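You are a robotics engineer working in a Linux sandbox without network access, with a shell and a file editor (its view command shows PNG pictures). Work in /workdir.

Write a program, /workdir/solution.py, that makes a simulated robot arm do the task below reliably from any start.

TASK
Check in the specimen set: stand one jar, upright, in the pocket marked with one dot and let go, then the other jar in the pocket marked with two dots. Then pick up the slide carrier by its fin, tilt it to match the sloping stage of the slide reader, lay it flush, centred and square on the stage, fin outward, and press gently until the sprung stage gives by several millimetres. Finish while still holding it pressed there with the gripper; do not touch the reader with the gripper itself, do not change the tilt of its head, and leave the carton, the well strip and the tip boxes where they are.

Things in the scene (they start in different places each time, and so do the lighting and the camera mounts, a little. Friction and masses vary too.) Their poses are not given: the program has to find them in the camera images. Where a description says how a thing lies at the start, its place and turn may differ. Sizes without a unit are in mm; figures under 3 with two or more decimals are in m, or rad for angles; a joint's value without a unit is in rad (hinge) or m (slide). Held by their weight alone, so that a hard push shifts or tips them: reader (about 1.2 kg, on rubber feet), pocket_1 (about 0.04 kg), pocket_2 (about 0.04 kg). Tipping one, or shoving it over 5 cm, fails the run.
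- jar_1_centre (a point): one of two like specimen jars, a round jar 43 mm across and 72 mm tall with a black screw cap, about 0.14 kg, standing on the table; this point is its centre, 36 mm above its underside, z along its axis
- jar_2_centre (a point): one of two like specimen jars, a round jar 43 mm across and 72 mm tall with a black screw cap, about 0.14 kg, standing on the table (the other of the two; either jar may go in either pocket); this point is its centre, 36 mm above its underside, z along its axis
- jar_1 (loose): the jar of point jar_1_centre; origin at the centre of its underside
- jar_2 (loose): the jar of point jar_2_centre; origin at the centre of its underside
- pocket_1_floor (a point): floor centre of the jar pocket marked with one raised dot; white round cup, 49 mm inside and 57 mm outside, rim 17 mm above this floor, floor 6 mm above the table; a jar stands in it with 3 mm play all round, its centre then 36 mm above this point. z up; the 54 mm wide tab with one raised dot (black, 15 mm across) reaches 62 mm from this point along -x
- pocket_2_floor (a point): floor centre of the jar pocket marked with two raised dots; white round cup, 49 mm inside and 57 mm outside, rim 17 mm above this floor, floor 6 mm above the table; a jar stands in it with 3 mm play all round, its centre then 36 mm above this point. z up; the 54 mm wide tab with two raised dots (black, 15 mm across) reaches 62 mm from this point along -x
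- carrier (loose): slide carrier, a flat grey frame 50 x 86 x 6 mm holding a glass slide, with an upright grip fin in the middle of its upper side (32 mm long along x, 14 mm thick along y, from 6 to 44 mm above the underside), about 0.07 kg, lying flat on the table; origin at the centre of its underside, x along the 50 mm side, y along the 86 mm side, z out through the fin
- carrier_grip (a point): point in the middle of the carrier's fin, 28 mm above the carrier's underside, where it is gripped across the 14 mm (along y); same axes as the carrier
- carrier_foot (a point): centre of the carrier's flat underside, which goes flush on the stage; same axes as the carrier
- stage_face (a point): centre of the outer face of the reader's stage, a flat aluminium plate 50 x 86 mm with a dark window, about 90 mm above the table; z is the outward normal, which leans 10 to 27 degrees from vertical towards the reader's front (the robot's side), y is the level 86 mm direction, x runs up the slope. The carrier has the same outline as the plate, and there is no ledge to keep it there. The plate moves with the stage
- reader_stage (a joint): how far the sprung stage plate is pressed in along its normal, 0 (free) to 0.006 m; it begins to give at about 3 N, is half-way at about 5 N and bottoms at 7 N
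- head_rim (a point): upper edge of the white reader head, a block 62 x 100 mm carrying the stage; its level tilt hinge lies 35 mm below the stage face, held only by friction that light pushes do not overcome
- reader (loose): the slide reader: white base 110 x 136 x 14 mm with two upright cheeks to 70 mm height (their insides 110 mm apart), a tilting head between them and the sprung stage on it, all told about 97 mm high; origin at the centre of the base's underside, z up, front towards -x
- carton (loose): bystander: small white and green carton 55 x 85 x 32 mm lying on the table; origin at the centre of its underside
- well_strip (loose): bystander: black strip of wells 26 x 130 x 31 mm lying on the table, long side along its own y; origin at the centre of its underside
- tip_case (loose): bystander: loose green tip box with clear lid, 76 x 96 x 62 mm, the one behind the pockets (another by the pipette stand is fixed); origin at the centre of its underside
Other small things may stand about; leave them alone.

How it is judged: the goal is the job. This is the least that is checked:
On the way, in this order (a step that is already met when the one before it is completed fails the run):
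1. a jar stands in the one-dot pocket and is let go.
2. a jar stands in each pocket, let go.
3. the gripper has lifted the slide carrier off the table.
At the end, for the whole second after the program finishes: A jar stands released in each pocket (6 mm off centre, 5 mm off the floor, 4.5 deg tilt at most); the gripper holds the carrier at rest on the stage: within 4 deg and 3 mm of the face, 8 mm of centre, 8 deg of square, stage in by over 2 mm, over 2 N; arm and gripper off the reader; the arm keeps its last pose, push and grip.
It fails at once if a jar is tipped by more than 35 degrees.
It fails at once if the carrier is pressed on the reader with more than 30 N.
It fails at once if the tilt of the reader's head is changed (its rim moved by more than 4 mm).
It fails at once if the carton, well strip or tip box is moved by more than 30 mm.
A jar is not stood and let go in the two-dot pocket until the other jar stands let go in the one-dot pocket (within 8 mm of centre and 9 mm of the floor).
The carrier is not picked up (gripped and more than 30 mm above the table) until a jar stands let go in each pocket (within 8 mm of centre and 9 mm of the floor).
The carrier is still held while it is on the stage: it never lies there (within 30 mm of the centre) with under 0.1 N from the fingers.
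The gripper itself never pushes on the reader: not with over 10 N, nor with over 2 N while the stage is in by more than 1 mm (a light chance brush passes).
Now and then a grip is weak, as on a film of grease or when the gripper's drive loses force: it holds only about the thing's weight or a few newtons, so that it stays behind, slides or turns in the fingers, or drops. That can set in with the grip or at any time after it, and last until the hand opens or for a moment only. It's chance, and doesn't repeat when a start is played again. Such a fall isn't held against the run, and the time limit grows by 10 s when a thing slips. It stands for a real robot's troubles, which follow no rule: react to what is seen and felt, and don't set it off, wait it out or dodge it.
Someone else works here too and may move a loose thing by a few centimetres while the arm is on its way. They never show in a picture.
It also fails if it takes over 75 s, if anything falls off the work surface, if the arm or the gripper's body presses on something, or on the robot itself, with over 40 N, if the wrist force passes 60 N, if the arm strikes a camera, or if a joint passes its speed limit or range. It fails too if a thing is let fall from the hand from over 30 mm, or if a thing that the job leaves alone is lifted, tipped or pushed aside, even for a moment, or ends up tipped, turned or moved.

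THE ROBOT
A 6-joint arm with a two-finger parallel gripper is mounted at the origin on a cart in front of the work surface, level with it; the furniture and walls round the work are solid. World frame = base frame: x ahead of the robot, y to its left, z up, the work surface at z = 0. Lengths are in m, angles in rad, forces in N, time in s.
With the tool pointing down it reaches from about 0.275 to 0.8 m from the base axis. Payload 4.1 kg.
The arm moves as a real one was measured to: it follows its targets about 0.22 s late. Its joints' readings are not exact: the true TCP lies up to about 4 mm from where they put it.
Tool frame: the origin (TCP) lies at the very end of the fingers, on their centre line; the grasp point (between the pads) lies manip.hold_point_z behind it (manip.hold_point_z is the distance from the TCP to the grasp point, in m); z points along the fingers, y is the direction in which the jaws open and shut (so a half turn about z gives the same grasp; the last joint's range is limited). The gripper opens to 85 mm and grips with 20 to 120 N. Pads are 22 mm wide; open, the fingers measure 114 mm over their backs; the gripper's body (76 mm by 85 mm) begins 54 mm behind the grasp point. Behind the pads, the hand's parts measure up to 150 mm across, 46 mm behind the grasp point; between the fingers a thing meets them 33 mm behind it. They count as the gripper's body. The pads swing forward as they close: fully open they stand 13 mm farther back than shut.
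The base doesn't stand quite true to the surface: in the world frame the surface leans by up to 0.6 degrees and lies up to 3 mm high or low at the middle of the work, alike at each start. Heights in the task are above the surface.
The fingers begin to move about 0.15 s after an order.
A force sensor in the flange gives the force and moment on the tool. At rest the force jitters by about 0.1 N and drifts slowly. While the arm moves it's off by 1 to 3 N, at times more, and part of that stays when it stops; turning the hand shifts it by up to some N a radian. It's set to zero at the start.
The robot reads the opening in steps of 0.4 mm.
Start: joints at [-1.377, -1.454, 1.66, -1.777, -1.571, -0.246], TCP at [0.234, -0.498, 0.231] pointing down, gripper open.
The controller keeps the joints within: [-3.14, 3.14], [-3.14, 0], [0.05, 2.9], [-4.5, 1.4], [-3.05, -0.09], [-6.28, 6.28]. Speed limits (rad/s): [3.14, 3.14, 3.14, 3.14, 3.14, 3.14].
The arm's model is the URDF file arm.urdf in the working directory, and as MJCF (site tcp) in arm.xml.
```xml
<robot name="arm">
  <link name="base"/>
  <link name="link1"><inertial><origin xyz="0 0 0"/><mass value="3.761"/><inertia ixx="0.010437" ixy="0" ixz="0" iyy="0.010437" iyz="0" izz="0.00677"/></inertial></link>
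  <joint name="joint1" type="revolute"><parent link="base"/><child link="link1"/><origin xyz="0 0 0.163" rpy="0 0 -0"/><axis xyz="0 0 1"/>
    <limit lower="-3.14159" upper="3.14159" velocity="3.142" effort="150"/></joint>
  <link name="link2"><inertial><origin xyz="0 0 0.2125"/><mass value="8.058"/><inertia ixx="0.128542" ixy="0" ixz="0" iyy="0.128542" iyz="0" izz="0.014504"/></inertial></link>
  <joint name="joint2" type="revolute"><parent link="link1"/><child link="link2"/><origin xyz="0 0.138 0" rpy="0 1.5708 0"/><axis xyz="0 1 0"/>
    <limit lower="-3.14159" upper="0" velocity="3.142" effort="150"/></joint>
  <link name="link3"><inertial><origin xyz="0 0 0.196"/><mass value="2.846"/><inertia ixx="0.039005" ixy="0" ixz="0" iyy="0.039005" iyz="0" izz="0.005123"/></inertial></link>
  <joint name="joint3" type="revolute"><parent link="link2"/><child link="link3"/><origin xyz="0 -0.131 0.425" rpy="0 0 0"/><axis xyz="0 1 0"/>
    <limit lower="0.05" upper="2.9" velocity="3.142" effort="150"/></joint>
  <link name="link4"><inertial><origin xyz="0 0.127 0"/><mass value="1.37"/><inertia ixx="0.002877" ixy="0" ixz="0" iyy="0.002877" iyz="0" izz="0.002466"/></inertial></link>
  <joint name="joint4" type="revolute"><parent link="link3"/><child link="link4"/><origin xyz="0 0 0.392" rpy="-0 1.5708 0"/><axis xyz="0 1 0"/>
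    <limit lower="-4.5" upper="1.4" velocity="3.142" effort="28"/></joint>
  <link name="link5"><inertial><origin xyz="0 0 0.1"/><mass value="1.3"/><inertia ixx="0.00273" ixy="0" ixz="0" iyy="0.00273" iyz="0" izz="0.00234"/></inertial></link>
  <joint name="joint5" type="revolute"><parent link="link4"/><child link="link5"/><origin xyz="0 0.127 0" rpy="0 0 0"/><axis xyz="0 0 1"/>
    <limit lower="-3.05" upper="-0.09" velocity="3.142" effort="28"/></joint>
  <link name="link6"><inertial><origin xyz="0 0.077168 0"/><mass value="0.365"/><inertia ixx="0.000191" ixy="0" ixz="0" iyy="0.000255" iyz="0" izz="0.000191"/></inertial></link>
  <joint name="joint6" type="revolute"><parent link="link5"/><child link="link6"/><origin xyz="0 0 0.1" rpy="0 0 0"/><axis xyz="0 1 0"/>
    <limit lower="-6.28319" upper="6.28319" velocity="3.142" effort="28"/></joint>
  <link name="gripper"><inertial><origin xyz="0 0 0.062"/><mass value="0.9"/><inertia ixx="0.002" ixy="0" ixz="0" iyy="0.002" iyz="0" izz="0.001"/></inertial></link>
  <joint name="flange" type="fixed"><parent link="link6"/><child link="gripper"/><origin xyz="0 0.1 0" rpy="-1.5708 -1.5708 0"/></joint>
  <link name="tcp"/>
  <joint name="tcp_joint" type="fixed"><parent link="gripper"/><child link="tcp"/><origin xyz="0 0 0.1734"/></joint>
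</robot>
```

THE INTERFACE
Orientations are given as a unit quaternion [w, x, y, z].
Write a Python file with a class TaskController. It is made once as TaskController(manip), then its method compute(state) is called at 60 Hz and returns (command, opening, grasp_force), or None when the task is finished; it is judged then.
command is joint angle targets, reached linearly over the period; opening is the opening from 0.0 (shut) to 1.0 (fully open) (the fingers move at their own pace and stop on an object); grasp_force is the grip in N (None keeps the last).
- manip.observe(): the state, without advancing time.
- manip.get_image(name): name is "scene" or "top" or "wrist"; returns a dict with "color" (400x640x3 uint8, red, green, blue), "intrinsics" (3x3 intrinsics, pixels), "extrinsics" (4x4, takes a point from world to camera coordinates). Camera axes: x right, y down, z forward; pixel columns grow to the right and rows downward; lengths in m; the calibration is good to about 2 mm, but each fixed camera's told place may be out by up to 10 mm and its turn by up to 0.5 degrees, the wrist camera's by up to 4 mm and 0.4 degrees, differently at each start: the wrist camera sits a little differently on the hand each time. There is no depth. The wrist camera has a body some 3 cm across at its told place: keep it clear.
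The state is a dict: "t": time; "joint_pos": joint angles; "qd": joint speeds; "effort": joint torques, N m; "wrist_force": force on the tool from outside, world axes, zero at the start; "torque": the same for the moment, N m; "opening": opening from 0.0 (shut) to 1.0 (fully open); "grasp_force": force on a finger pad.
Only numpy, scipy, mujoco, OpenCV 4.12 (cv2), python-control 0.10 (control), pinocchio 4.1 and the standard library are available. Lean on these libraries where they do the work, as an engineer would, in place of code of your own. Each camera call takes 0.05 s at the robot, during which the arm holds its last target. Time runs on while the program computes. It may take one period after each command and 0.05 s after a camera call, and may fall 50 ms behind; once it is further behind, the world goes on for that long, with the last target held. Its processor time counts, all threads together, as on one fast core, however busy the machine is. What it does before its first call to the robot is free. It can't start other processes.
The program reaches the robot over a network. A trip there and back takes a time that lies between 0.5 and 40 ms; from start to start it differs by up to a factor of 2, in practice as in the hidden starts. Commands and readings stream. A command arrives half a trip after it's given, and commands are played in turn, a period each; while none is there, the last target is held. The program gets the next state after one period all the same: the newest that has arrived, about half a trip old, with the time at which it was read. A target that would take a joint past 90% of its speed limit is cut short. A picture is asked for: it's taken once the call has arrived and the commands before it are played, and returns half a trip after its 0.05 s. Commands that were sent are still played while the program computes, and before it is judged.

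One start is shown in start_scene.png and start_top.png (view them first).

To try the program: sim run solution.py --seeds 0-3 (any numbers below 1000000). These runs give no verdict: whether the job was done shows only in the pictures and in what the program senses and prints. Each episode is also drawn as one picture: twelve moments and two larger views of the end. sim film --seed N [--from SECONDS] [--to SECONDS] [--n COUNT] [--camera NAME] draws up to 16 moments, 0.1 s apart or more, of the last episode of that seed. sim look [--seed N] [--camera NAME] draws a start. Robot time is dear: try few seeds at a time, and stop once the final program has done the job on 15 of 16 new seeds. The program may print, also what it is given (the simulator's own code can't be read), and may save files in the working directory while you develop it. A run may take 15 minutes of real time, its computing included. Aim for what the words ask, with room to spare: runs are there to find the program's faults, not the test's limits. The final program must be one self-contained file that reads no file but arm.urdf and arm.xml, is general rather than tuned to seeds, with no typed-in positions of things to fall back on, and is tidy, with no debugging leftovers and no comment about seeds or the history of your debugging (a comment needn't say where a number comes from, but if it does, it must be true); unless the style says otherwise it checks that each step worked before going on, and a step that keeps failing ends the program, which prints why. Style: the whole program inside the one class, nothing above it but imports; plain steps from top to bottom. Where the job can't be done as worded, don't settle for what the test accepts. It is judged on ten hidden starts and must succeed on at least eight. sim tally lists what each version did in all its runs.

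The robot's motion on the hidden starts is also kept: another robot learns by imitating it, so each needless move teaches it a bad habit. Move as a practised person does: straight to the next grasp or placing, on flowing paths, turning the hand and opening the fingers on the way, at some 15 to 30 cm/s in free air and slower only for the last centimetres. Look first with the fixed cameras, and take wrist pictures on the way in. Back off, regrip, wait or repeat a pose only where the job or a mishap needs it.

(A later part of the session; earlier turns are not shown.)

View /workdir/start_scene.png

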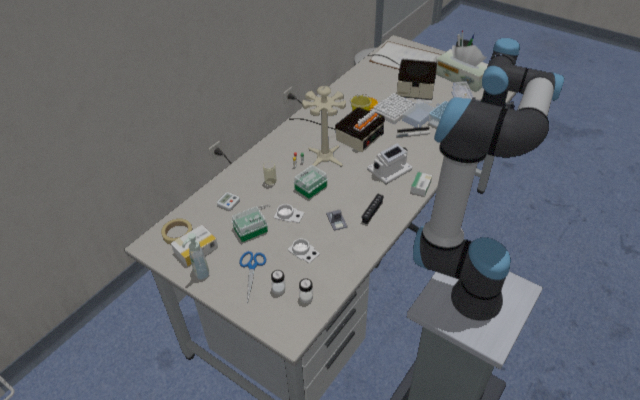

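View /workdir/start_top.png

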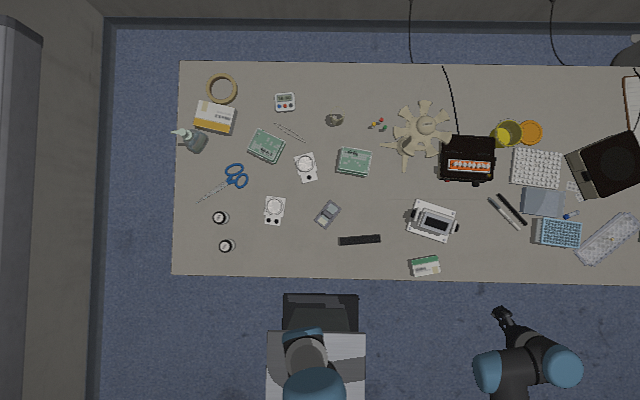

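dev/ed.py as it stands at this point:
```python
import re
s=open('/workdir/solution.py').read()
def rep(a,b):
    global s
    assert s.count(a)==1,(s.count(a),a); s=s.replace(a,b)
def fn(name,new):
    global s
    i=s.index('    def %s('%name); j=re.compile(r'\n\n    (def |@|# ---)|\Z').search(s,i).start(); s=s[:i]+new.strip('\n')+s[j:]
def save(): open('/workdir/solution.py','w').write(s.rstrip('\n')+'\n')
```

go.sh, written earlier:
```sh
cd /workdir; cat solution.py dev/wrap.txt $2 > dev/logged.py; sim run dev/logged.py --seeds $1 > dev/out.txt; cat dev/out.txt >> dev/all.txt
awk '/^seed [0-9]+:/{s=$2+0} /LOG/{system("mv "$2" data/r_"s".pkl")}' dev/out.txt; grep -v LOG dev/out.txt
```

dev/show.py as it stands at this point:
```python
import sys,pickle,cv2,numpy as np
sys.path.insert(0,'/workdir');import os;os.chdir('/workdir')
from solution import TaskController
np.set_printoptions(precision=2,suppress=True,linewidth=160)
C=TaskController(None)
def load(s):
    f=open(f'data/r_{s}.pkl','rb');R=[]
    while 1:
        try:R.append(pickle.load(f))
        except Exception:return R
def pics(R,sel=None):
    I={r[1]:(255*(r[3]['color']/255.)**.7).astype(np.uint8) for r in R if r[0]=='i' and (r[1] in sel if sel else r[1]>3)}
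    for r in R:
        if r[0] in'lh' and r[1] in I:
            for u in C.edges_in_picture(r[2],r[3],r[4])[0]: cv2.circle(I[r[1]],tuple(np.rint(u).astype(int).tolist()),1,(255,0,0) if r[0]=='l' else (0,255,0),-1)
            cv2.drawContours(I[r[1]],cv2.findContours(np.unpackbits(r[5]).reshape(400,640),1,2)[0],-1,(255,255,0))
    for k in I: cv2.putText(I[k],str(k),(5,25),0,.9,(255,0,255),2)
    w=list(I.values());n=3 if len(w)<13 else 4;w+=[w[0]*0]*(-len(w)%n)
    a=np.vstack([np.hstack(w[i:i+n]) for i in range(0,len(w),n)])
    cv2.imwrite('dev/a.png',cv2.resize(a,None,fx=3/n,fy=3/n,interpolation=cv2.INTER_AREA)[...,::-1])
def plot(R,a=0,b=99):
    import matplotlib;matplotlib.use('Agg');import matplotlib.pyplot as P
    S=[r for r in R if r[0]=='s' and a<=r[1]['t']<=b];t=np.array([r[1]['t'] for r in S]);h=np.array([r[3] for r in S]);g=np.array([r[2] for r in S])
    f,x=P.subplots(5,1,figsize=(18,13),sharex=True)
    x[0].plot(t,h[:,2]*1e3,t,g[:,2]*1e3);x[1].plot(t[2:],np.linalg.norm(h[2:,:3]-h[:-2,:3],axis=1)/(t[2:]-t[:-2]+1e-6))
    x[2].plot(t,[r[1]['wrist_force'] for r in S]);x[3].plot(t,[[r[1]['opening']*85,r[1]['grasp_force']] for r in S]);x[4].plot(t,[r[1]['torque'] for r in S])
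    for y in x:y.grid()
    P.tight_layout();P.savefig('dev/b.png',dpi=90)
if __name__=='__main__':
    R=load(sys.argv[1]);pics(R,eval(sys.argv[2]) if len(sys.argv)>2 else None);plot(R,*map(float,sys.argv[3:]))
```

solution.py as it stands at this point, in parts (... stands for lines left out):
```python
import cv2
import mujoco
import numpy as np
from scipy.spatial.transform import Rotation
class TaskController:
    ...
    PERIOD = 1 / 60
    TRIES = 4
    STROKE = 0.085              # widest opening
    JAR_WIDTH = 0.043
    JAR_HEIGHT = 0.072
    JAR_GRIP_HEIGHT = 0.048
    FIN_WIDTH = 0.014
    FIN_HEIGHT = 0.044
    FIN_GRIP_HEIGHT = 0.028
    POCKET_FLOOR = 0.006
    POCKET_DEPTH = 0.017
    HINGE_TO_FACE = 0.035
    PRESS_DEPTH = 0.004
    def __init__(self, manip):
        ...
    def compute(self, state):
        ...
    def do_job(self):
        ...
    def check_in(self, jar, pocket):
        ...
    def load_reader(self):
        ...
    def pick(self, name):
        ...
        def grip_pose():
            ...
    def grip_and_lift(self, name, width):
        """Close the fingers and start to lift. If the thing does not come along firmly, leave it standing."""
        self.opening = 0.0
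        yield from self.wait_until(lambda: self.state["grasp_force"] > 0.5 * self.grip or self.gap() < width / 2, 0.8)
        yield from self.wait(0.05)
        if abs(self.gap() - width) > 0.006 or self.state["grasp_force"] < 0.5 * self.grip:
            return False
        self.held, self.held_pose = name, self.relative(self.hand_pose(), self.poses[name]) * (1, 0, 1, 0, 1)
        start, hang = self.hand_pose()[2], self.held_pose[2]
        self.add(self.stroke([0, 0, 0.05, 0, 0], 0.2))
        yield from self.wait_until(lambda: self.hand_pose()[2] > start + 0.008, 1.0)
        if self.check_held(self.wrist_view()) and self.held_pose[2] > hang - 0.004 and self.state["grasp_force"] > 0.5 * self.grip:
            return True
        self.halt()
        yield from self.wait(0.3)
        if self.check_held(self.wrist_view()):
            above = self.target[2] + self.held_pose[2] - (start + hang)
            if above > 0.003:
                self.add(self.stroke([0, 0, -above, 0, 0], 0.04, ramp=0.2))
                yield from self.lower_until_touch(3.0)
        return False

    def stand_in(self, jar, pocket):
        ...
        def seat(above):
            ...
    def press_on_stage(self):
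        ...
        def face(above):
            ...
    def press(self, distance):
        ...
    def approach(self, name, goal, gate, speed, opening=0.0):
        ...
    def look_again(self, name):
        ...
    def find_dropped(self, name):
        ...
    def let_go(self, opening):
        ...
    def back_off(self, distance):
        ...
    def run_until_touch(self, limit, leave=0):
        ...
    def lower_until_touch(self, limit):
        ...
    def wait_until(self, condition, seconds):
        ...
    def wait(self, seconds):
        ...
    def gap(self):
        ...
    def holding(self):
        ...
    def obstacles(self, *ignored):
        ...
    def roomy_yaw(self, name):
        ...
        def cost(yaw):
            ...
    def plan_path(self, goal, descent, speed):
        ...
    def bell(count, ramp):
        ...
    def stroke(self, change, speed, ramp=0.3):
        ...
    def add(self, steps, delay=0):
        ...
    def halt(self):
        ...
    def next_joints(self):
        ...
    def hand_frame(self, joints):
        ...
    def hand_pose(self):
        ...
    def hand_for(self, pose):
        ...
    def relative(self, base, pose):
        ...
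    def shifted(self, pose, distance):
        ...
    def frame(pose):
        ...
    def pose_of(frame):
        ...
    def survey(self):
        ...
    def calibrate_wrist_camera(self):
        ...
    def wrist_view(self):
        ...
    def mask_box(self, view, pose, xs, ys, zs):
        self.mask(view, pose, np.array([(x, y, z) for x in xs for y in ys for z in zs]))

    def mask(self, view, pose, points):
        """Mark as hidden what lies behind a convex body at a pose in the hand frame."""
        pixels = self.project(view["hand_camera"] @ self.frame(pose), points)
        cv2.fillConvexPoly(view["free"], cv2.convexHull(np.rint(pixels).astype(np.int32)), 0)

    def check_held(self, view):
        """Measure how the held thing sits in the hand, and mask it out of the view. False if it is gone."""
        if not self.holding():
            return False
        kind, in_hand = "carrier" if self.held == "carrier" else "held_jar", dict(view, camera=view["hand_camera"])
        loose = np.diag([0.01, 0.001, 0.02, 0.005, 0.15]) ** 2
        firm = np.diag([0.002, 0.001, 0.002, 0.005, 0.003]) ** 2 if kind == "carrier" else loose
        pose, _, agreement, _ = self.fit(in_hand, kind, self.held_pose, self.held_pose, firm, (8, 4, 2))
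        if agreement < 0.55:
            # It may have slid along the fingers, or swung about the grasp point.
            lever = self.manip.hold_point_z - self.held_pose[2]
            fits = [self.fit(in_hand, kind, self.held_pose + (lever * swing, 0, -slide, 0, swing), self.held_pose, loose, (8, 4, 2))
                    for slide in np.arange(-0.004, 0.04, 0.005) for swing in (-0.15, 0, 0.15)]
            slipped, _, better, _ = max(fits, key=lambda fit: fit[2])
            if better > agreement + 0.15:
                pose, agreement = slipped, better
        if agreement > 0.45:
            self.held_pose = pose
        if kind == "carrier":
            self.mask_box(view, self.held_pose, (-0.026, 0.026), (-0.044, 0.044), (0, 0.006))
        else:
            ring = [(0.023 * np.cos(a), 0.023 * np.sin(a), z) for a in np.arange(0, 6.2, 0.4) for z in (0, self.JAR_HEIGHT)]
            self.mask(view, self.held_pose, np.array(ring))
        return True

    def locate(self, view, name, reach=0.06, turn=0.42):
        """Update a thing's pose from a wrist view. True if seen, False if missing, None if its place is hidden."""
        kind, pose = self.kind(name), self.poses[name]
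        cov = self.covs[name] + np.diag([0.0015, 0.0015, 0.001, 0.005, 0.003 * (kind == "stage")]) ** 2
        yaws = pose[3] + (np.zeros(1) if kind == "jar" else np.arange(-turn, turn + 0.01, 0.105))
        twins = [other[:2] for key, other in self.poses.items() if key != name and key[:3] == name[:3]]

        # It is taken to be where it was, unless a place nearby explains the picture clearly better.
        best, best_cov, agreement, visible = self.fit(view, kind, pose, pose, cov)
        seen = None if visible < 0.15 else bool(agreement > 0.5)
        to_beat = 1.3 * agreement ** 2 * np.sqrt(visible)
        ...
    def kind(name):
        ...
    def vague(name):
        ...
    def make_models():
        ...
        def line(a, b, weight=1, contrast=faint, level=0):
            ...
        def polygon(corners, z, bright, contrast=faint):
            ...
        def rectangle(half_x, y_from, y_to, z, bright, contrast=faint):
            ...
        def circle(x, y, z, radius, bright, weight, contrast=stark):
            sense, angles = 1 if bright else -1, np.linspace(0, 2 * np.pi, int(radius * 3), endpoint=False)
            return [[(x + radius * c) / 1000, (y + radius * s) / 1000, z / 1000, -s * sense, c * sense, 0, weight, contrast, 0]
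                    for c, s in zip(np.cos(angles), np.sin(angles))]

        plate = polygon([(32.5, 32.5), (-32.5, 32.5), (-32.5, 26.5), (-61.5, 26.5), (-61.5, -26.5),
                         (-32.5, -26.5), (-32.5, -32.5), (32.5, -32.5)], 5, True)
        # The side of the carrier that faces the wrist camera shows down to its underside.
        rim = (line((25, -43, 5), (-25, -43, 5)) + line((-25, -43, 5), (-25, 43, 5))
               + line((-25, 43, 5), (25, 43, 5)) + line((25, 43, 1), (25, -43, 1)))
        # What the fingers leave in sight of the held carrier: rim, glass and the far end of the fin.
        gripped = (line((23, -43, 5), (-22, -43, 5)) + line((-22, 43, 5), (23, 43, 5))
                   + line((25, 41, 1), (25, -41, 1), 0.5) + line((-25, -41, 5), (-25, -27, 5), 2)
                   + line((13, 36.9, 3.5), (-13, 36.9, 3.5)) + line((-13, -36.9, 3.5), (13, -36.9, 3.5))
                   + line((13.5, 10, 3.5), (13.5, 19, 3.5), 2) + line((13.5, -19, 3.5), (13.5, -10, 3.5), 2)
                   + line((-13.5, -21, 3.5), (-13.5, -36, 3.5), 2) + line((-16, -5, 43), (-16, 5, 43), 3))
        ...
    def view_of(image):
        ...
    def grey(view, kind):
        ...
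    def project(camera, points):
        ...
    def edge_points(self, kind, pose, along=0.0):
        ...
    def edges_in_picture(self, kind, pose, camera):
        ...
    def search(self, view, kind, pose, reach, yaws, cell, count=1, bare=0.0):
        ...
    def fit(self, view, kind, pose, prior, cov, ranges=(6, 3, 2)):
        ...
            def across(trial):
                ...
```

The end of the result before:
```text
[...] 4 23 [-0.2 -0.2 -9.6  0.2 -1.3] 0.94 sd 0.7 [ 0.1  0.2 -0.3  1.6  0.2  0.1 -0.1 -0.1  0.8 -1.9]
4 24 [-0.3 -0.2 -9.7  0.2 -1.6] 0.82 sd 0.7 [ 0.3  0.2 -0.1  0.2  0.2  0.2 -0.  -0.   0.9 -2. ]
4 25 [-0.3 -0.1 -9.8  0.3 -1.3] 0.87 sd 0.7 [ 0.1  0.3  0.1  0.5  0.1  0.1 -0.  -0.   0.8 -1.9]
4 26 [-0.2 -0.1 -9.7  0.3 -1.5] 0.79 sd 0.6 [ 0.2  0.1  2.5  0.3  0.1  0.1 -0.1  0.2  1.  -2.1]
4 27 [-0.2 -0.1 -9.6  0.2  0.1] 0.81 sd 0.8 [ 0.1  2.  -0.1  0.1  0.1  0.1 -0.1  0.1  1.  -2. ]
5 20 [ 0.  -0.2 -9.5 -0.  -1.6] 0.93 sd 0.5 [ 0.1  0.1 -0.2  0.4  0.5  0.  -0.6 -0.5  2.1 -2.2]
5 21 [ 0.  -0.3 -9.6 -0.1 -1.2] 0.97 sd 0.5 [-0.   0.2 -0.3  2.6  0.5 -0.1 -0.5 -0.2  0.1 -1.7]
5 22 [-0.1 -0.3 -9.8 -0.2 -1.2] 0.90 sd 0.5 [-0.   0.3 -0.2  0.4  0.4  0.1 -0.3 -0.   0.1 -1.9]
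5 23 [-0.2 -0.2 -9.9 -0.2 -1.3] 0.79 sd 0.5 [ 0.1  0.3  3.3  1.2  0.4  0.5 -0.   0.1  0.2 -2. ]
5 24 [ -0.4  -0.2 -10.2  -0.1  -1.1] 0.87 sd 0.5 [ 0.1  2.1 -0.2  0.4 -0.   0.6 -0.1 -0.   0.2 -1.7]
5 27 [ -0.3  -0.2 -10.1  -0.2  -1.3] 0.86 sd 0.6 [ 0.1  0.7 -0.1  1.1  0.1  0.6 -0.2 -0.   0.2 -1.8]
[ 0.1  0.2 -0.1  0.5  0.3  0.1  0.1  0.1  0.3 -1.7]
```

```bash
cd /workdir/dev; python - <<'E'
from ed import *
rep("line((-13.5, -21, 3.5), (-13.5, -36, 3.5), 2) + line((-16, -5, 43), (-16, 5, 43), 3)","line((-13.1, -21, 3.5), (-13.1, -36, 3.5), 2) + line((-15.1, -5, 43), (-15.1, 5, 43), 3)")
fn('check_held','''
    def check_held(self, view):
        """Measure how the held thing sits in the hand, and mask it out of the view. False if it is gone."""
        if not self.holding():
            return False
        kind, before = "held_" + self.kind(self.held), self.held_pose
        in_hand = dict(view, camera=view["hand_camera"], free=np.ones_like(view["free"]))
        loose = np.diag([0.01, 0.001, 0.02, 0.005, 0.15]) ** 2
        firm = np.diag([0.002, 0.001, 0.002, 0.005, 0.001]) ** 2 if self.held == "carrier" else loose
        pose, _, agreement, _ = self.fit(in_hand, kind, before, before, firm, (5, 3, 2))

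        # It may have slid along the fingers or swung about the grasp point: the worse the fit, the wider the search.
        lever = self.manip.hold_point_z - before[2]
        for good_enough, slides, swings in ((0.88, (0, 0.003), (-0.06, 0, 0.06)),
                                            (0.65, np.arange(-0.004, 0.04, 0.005), (-0.15, 0, 0.15))):
            if agreement < good_enough:
                fits = [self.fit(in_hand, kind, before + (lever * swing, 0, -slide, 0, swing), before, loose, (8, 4, 2))
                        for slide in slides for swing in swings]
                slipped, _, better, _ = max(fits, key=lambda fit: fit[2])
                if better > agreement + 0.08:
                    pose, agreement = slipped, better
        if agreement > 0.5:
            self.held_pose = pose

        if self.held == "carrier":
            self.mask_box(view, self.held_pose, (-0.026, 0.026), (-0.044, 0.044), (0, 0.006))
        else:
            ring = [(0.023 * np.cos(a), 0.023 * np.sin(a), z) for a in np.arange(0, 6.2, 0.4) for z in (0, self.JAR_HEIGHT)]
            self.mask(view, self.held_pose, np.array(ring))
        return True
''')
save()
E
cat > t14.py <<'E'
from show import *
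import time
np.set_printoptions(precision=1);F=C.fit
def f(*a): r=F(*a);L.append(r[2]);return r
C.fit=f
for s in map(int,sys.argv[1:]):
  R=load(s);I={r[1]:r for r in R if r[0]=='i'};C.held='carrier';C.held_pose=np.array([0,0,-.0094,0,0])
  for r in [r for r in R if r[0] in'lh' and 'carrier' in r[2]][:12]:
      if r[0]=='l':C.held_pose=np.array([0,0,-.0094,0,0]);continue
      C.state=I[r[1]][2];v=dict(C.view_of(I[r[1]][3]),hand_camera=r[4]);L=[];t=time.process_time();C.check_held(v)
      print(s,r[1],C.held_pose*[1e3,1e3,1e3,57.3,57.3],'%.2f %.2f %d %dms'%(L[0],max(L),len(L),1e3*(time.process_time()-t)))
E
python t14.py 0 1 2 3 4 5; sed -i "s/'carrier' if s.held=='carrier' else 'held_jar'/'held_'+s.kind(s.held)/" wrap.txt
```

```text
Traceback (most recent call last):
  File "/workdir/dev/t14.py", line 10, in <module>
    C.state=I[r[1]][2];v=dict(C.view_of(I[r[1]][3]),hand_camera=r[4]);L=[];t=time.process_time();C.check_held(v)
                                                                                                 ~~~~~~~~~~~~^^^
  File "/workdir/solution.py", line 506, in check_held
    lever = self.manip.hold_point_z - before[2]
            ^^^^^^^^^^^^^^^^^^^^^^^
AttributeError: 'NoneType' object has no attribute 'hold_point_z'
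```

```bash
cd /workdir/dev; sed -i "s/TaskController(None)/TaskController(type('M',(),dict(hold_point_z=.0187)))/" show.py; python t14.py 0 1 2 3 4 5
```

```text
0 26 [-0.7  0.2 -8.3  0.1  0. ] 0.99 0.99 1 5ms
0 27 [-0.7  0.2 -8.3  0.2  0. ] 0.96 0.96 1 3ms
0 28 [-0.7  0.1 -8.2  0.2  0. ] 0.86 0.86 7 15ms
0 29 [-0.7  0.2 -8.3  0.2  0. ] 0.80 0.80 7 14ms
0 30 [-0.8  0.2 -8.4  0.2  0. ] 0.85 0.85 7 14ms
0 31 [-0.8  0.2 -8.3  0.2  0. ] 0.98 0.98 1 2ms
0 32 [-0.8  0.2 -8.4  0.2  0. ] 0.96 0.96 1 2ms
0 33 [-0.7  0.2 -8.3  0.2  0. ] 0.96 0.96 1 2ms
0 34 [-0.7  0.1 -8.2  0.2  0. ] 0.97 0.97 1 2ms
1 20 [-0.9  0.  -8.5  0.1  0. ] 0.94 0.94 1 3ms
1 21 [-0.9  0.  -8.6  0.2  0. ] 0.86 0.89 7 15ms
1 22 [-0.9  0.  -8.6  0.2  0. ] 0.80 0.80 7 14ms
1 23 [-1.   0.1 -8.6  0.2  0. ] 0.83 0.83 7 14ms
1 24 [-1.   0.1 -8.7  0.2  0. ] 0.91 0.91 1 2ms
1 27 [-1.   0.1 -8.6  0.2  0. ] 0.89 0.89 1 2ms
2 20 [ 0.3 -0.3 -8.6 -0.1 -0. ] 0.98 0.98 1 3ms
2 21 [ 0.3 -0.3 -8.7 -0.1 -0. ] 0.88 0.88 1 2ms
2 22 [ -2.3  -0.4 -12.   -0.2  -3.4] 0.68 0.90 7 14ms
2 23 [ -2.3  -0.3 -11.8  -0.2  -3.4] 0.80 0.85 7 16ms
2 24 [ -2.4  -0.4 -12.   -0.2  -3.4] 0.86 0.86 7 16ms
2 27 [ -2.4  -0.4 -12.   -0.2  -3.4] 0.88 0.88 1 2ms
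3 20 [-0.1  0.  -9.9  0.   0. ] 0.94 0.94 1 3ms
3 21 [-0.2  0.  -9.9  0.2  0. ] 0.96 0.96 1 2ms
3 22 [ -0.3   0.  -10.    0.2   0. ] 0.84 0.84 7 14ms
3 23 [ -0.2   0.  -10.    0.2   0. ] 0.89 0.89 1 2ms
3 24 [ -0.3   0.  -10.    0.2   0. ] 0.90 0.90 1 2ms
3 27 [ -0.3   0.  -10.    0.2   0. ] 0.92 0.92 1 2ms
4 20 [ -0.5  -0.2 -20.9   0.1  -0.1] 0.30 1.00 7 15ms
4 21 [ -0.7  -0.3 -38.4   0.1  -0.2] 0.34 1.00 34 68ms
4 23 [ 0.1 -0.2 -9.3  0.1  0. ] 0.96 0.96 1 2ms
4 24 [ 0.1 -0.2 -9.3  0.1  0. ] 0.87 0.89 7 14ms
4 25 [ 0.  -0.2 -9.4  0.2  0. ] 0.88 0.88 7 14ms
4 26 [-0.1 -0.1 -9.5  0.2  0. ] 0.79 0.79 7 14ms
4 27 [-0.2 -0.1 -9.5  0.3  0. ] 0.86 0.86 7 14ms
4 30 [-0.2 -0.1 -9.5  0.3  0. ] 0.87 0.87 7 14ms
5 20 [ 0.2 -0.2 -9.2 -0.1 -0. ] 0.93 0.93 1 3ms
5 21 [ 0.2 -0.3 -9.1 -0.2 -0. ] 0.95 0.95 1 2ms
5 22 [ 0.2 -0.3 -9.2 -0.3 -0. ] 0.92 0.92 1 2ms
5 23 [ 0.1 -0.2 -9.3 -0.4 -0. ] 0.89 0.89 1 2ms
5 24 [-0.  -0.3 -9.5 -0.4 -0. ] 0.86 0.88 7 16ms
5 27 [-0.  -0.3 -9.5 -0.4 -0. ] 0.85 0.85 7 15ms
```

```bash
cd /workdir/dev; cat > t15.py <<'E'
from show import *
np.set_printoptions(precision=1)
for s in map(int,sys.argv[1:]):
  R=load(s);I={r[1]:r for r in R if r[0]=='i'}
  for r in [r for r in R if r[0]=='l' and 'stage'==r[2]][:3]:
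      v=dict(C.view_of(I[r[1]][3]),camera=r[4],free=np.unpackbits(r[5]).reshape(400,640).astype(np.float32));o=[]
      for k in('stage','window'):
        pr=r[3].copy();pr[2]=.055;pr[4]=.32
        p,c,a,vi=C.fit(v,k,r[3],pr,C.vague('stage'));o+=[p*[1e3,1e3,1e3,57.3,57.3],'sd %.1f %.2f/%.2f'%(c[4,4]**.5*57,a,vi)]
      print(s,r[1],*o)
E
python t15.py 1 2 3 4 5; cat > brief.sh <<'E'
grep -v "LOG\|drawn" /workdir/dev/out.txt | awk '/held True/{n=split($0,a," "); if(a[n]>25 && $0 !~ / 0\.[0-7][0-9]\//) next} / True \[/ && /ms$/ {match($0,/ d [0-9.]+/); d=substr($0,RSTART+3,RLENGTH-3)+0; if(d<16 && !p) next} {p=($0 ~ /touch|press/); print}'
E
bash go.sh 6-11 >/dev/null; bash brief.sh
```

```text
1 21 [ 461.7 -322.2   59.9   -2.1   17.3] sd 0.6 0.86/1.00 [ 462.2 -321.9   60.8   -2.1   18.1] sd 1.3 1.00/1.00
1 22 [ 461.2 -321.5   59.6   -2.    17.2] sd 0.6 0.97/0.80 [ 461.5 -321.7   59.7   -2.1   17.7] sd 2.1 1.00/0.72
1 23 [ 461.2 -321.5   57.4   -2.1   17.6] sd 0.7 0.95/0.58 [ 461.5 -321.7   55.    -2.1   18.2] sd 6.2 0.94/0.41
2 21 [ 552.2 -284.6   56.4   -9.3   17.7] sd 0.6 0.87/1.00 [ 553.1 -284.4   57.5   -9.3   19.3] sd 1.9 1.00/1.00
2 22 [ 552.  -282.7   56.9   -9.2   17.8] sd 0.6 0.99/1.00 [ 552.5 -282.8   57.1   -9.4   18.7] sd 1.7 1.00/1.00
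2 23 [ 551.8 -281.5   57.6   -9.2   17.9] sd 0.6 0.99/0.58 [ 552.  -281.3   56.5   -9.3   18.2] sd 6.2 1.00/0.41
3 21 [ 484.4 -189.3   55.     0.5   18.3] sd 6.8 0.72/0.23 [ 484.4 -189.2   55.     0.5   18.3] sd 6.8 0.00/0.00
3 22 [ 483.1 -176.7   58.8    1.2   11.8] sd 1.0 0.99/0.54 [ 483.2 -177.6   56.5    0.7   12. ] sd 3.2 0.96/0.36
3 23 [ 483.3 -175.8   57.2    0.8   12.2] sd 0.7 0.95/0.60 [ 486.6 -175.8   58.4    0.9   16.9] sd 6.2 1.00/0.46
4 24 [ 509.7 -280.7   58.4  -19.2   18.4] sd 1.0 0.93/0.85 [ 510.5 -280.8   59.3  -19.2   19.9] sd 2.0 1.00/1.00
4 25 [ 509.2 -280.6   58.1  -19.2   18.7] sd 0.6 0.99/0.99 [ 509.9 -280.8   59.1  -19.2   19.9] sd 1.7 1.00/0.99
4 26 [ 509.1 -281.2   56.9  -19.1   19.2] sd 0.9 0.96/0.56 [ 508.7 -280.8   55.   -19.1   18.4] sd 6.2 0.94/0.40
5 21 [ 549.5 -319.5   58.1   -2.5   17.8] sd 0.6 0.90/1.00 [ 550.2 -319.2   59.5   -2.5   19.1] sd 1.5 1.00/1.00
5 22 [ 549.3 -318.4   58.9   -2.5   17.6] sd 0.6 0.99/0.80 [ 549.9 -318.5   59.1   -2.5   18.5] sd 2.6 1.00/0.72
5 23 [ 549.6 -318.5   58.2   -2.5   18. ] sd 0.7 0.97/0.58 [ 549.8 -318.3   55.3   -2.3   18.2] sd 6.2 0.94/0.41
seed 6: ran (25.96 s, 0.61 s of it while the program computed)
  peaks (forces smoothed over 0.04 s; joint_speed as a share of its limit): {'wrist_N': 10.62, 'joint_speed': 0.45}
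  printed:
     9.96 touch [569.4 -16.6  37.2   7.    0.9] foot z 9.4
    10.19 #10 jar_1    True [570.8 -16.   10.3   8.7  -0. ] d 2.1 0.83/0.91 0.83/0.91 0.08/0.89 11ms
    16.40 touch [691.1  90.8  37.3  17.   -1.3] foot z 10.1
    16.63 #17 jar_2    True [691.5  91.    9.8 -10.5  -0. ] d 1.2 0.87/0.96 0.87/0.96 0.09/0.98 7ms
    23.72 touch [ 559.2 -300.3  100.5   -7.5   24.5] foot z 91.0
    24.38 press True dF 4.8 [ 0.1 -0.  -2.6  0.   0. ]
    24.38 #24 stage    True [ 578.6 -302.9   58.8   -7.5   24.5] d 0.7 0.92/0.29 0.03/1.00 0.40/0.56 31ms
    Done: the jars are in their pockets and the carrier is pressed on the stage.
    END 24.38 [ 560.9 -300.6   97.1   -7.5   24.6]
seed 7: ran (24.83 s, 0.6 s of it while the program computed)
  peaks (forces smoothed over 0.04 s; joint_speed as a share of its limit): {'wrist_N': 10.21, 'joint_speed': 0.48}
  printed:
     8.08 touch [541.8 202.6  37.7  -6.8  -0.1] foot z 9.8
     8.32 #10 jar_1    True [542.4 202.5  10.   -9.2  -0. ] d 0.5 0.86/0.96 0.86/0.96 0.10/0.99 11ms
     9.56 #11 jar_2    False [429.  423.    0.    4.5   0. ] d 0.0 0.25/0.37 0.41/0.90 0.17/0.78 10ms
    15.62 touch [569.  -21.5  38.    4.5   0. ] foot z 8.8
    15.85 #17 jar_2    True [569.6 -20.    9.2  10.1  -0. ] d 0.7 0.90/0.89 0.89/0.89 0.08/1.00 7ms
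    22.62 touch [ 483.1 -304.4  102.4   15.9   17.6] foot z 92.9
    23.28 press True dF 5.1 [ 0.1 -0.1 -3.8  0.   0. ]
    23.28 #24 stage    True [ 496.1 -301.    60.2   16.1   17.5] d 0.2 0.97/0.29 0.28/0.44 0.20/0.68 35ms
    Done: the jars are in their pockets and the carrier is pressed on the stage.
    END 23.28 [ 484.3 -304.2   98.8   15.9   17.6]
seed 8: ran (24.54 s, 0.56 s of it while the program computed)
  peaks (forces smoothed over 0.04 s; joint_speed as a share of its limit): {'wrist_N': 13.09, 'joint_speed': 0.25}; upsets: ['jar_1 was moved 16 mm at 3.4 s']
  printed:
     3.58 #4 jar_1    True [491.9 277.7   1.8 -12.1  -0. ] d 20.6 0.02/1.00 0.67/1.00 6ms
     8.61 touch [624.7  80.   37.2 -12.1   0.1] foot z 8.8
     8.84 #10 jar_1    True [624.9  79.3   9.3   1.7  -0. ] d 1.7 0.86/0.96 0.86/0.96 0.08/0.96 10ms
    14.91 touch [523.7 -86.7  36.2 -12.1   0.1] foot z 7.8
    15.14 #17 jar_2    True [524.1 -85.4   8.2  -4.3  -0. ] d 0.8 0.88/0.89 0.88/0.89 0.07/0.97 7ms
    22.32 touch [ 467.4 -385.4  100.3   -2.4   21.2] foot z 91.2
    22.97 press True dF 5.0 [ 0.1 -0.2 -1.4  0.   0. ]
    22.97 #24 stage    True [ 484.1 -386.4   57.4   -2.7   21.2] d 0.3 0.95/0.29 0.41/0.56 0.38/0.57 36ms
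    Done: the jars are in their pockets and the carrier is pressed on the stage.
    END 22.97 [ 468.9 -385.6   96.8   -2.4   21.2]
seed 9: ran (25.67 s, 0.57 s of it while the program computed)
  peaks (forces smoothed over 0.04 s; joint_speed as a share of its limit): {'wrist_N': 10.42, 'joint_speed': 0.31}; upsets: ['jar_1 was moved 22 mm at 3.9 s']
  printed:
     4.10 #4 jar_1    False [384.  438.    0.    8.7   0. ] d 0.0 0.09/1.00 0.65/0.67 0.07/1.00 11ms
     4.68 #5 jar_1    True [347.2 422.1   2.7   8.7  -0. ] d 40.1 0.07/1.00 0.92/1.00 0.06/1.00 7ms
    10.18 touch [551.4 197.9  37.    8.7  -0.5] foot z 10.2
    10.42 #11 jar_1    True [552.  197.5  10.   -3.2  -0. ] d 0.9 0.88/0.97 0.87/0.97 0.06/0.95 12ms
    11.50 #12 jar_2    True [474.8 378.5   0.4   8.7  -0. ] d 20.2 0.02/0.70 0.06/0.99 0.80/0.33 8ms
    17.13 touch [537.3 -29.9  36.1   8.7  -1.2] foot z 8.9
    17.37 #18 jar_2    True [536.2 -28.4   8.2  12.   -0. ] d 1.7 0.86/0.96 0.86/0.96 0.26/0.94 7ms
    23.47 touch [ 496.3 -256.8  102.5    7.8   15.9] foot z 93.9
    24.12 press True dF 5.2 [ 0.  -0.1 -1.5  0.   0. ]
    24.12 #25 stage    True [ 508.7 -255.3   58.1    7.9   15.9] d 0.1 1.00/0.29 0.00/1.00 0.03/0.57 31ms
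    Done: the jars are in their pockets and the carrier is pressed on the stage.
    END 24.12 [ 497.4 -256.8   98.8    7.8   15.9]
seed 10: ran (27.51 s, 0.62 s of it while the program computed)
  peaks (forces smoothed over 0.04 s; joint_speed as a share of its limit): {'wrist_N': 11.22, 'joint_speed': 0.27}
  printed:
     9.28 touch [604.4  86.3  36.2  -0.2  -1.5] foot z 9.2
     9.52 #10 jar_1    True [604.4  86.4   8.4  -8.5   0. ] d 1.7 0.89/0.96 0.89/0.96 0.08/0.96 11ms
    10.56 #11 jar_2    False [549.  255.    0.   -0.2   0. ] d 0.0 0.12/0.61 0.20/0.69 0.06/1.00 11ms
    15.81 touch [541.3 -36.8  35.3  -0.1  -0.4] foot z 8.0
    16.04 #17 jar_2    True [542.1 -36.9   8.1  -1.4   0. ] d 0.4 0.87/0.96 0.88/0.96 0.07/0.94 11ms
    19.05 #20   held True [ 0.2 -0.  -9.9  0.  -0. ] 0.94/1.00 gap 14.0 F 9
    The grip on carrier did not hold; gripping again.
    25.26 touch [ 457.8 -235.    99.4  -10.7   24.2] foot z 90.1
    25.93 press True dF 4.9 [ 0.1 -0.1 -2.6  0.   0. ]
    25.93 #27 stage    True [ 477.  -238.7   57.9  -10.6   24.2] d 0.8 0.87/0.29 0.43/0.56 0.21/0.75 31ms
    Done: the jars are in their pockets and the carrier is pressed on the stage.
    END 25.93 [ 459.5 -235.4   95.9  -10.7   24.2]
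seed 11: ran (23.94 s, 0.61 s of it while the program computed)
  peaks (forces smoothed over 0.04 s; joint_speed as a share of its limit): {'wrist_N': 15.27, 'joint_speed': 0.34}
  printed:
     3.21 #4 jar_1    False [396. 153.   0. -19.   0.] d 0.0 0.08/0.73 0.50/0.86 0.06/1.00 7ms
     8.57 touch [607.4 127.7  36.1 -19.   -0.6] foot z 8.8
     8.81 #11 jar_1    True [607.9 129.4   8.8   2.2  -0. ] d 0.9 0.86/0.96 0.86/0.96 0.07/0.99 8ms
    12.67 #15 pocket_2 False [543. -30.   0.  15.   0.] d 0.0 0.07/1.00 0.49/1.00 0.28/1.00 31ms
    15.06 touch [554.8 -32.5  36.5 -15.7  -0.2] foot z 8.2
    15.29 #18 jar_2    True [554.9 -31.    8.7  13.   -0. ] d 0.8 0.88/0.96 0.88/0.96 0.07/0.99 12ms
    21.73 touch [ 475.9 -286.8  101.     4.9   17.3] foot z 93.2
    22.39 press True dF 5.2 [ 0.  -0.1 -1.7 -0.   0. ]
    22.39 #25 stage    True [ 488.9 -286.    58.1    5.1   17.3] d 0.5 0.97/0.29 0.09/0.67 0.00/0.70 35ms
    Done: the jars are in their pockets and the carrier is pressed on the stage.
    END 22.39 [ 477.  -286.8   97.3    4.9   17.3]
6 run
```

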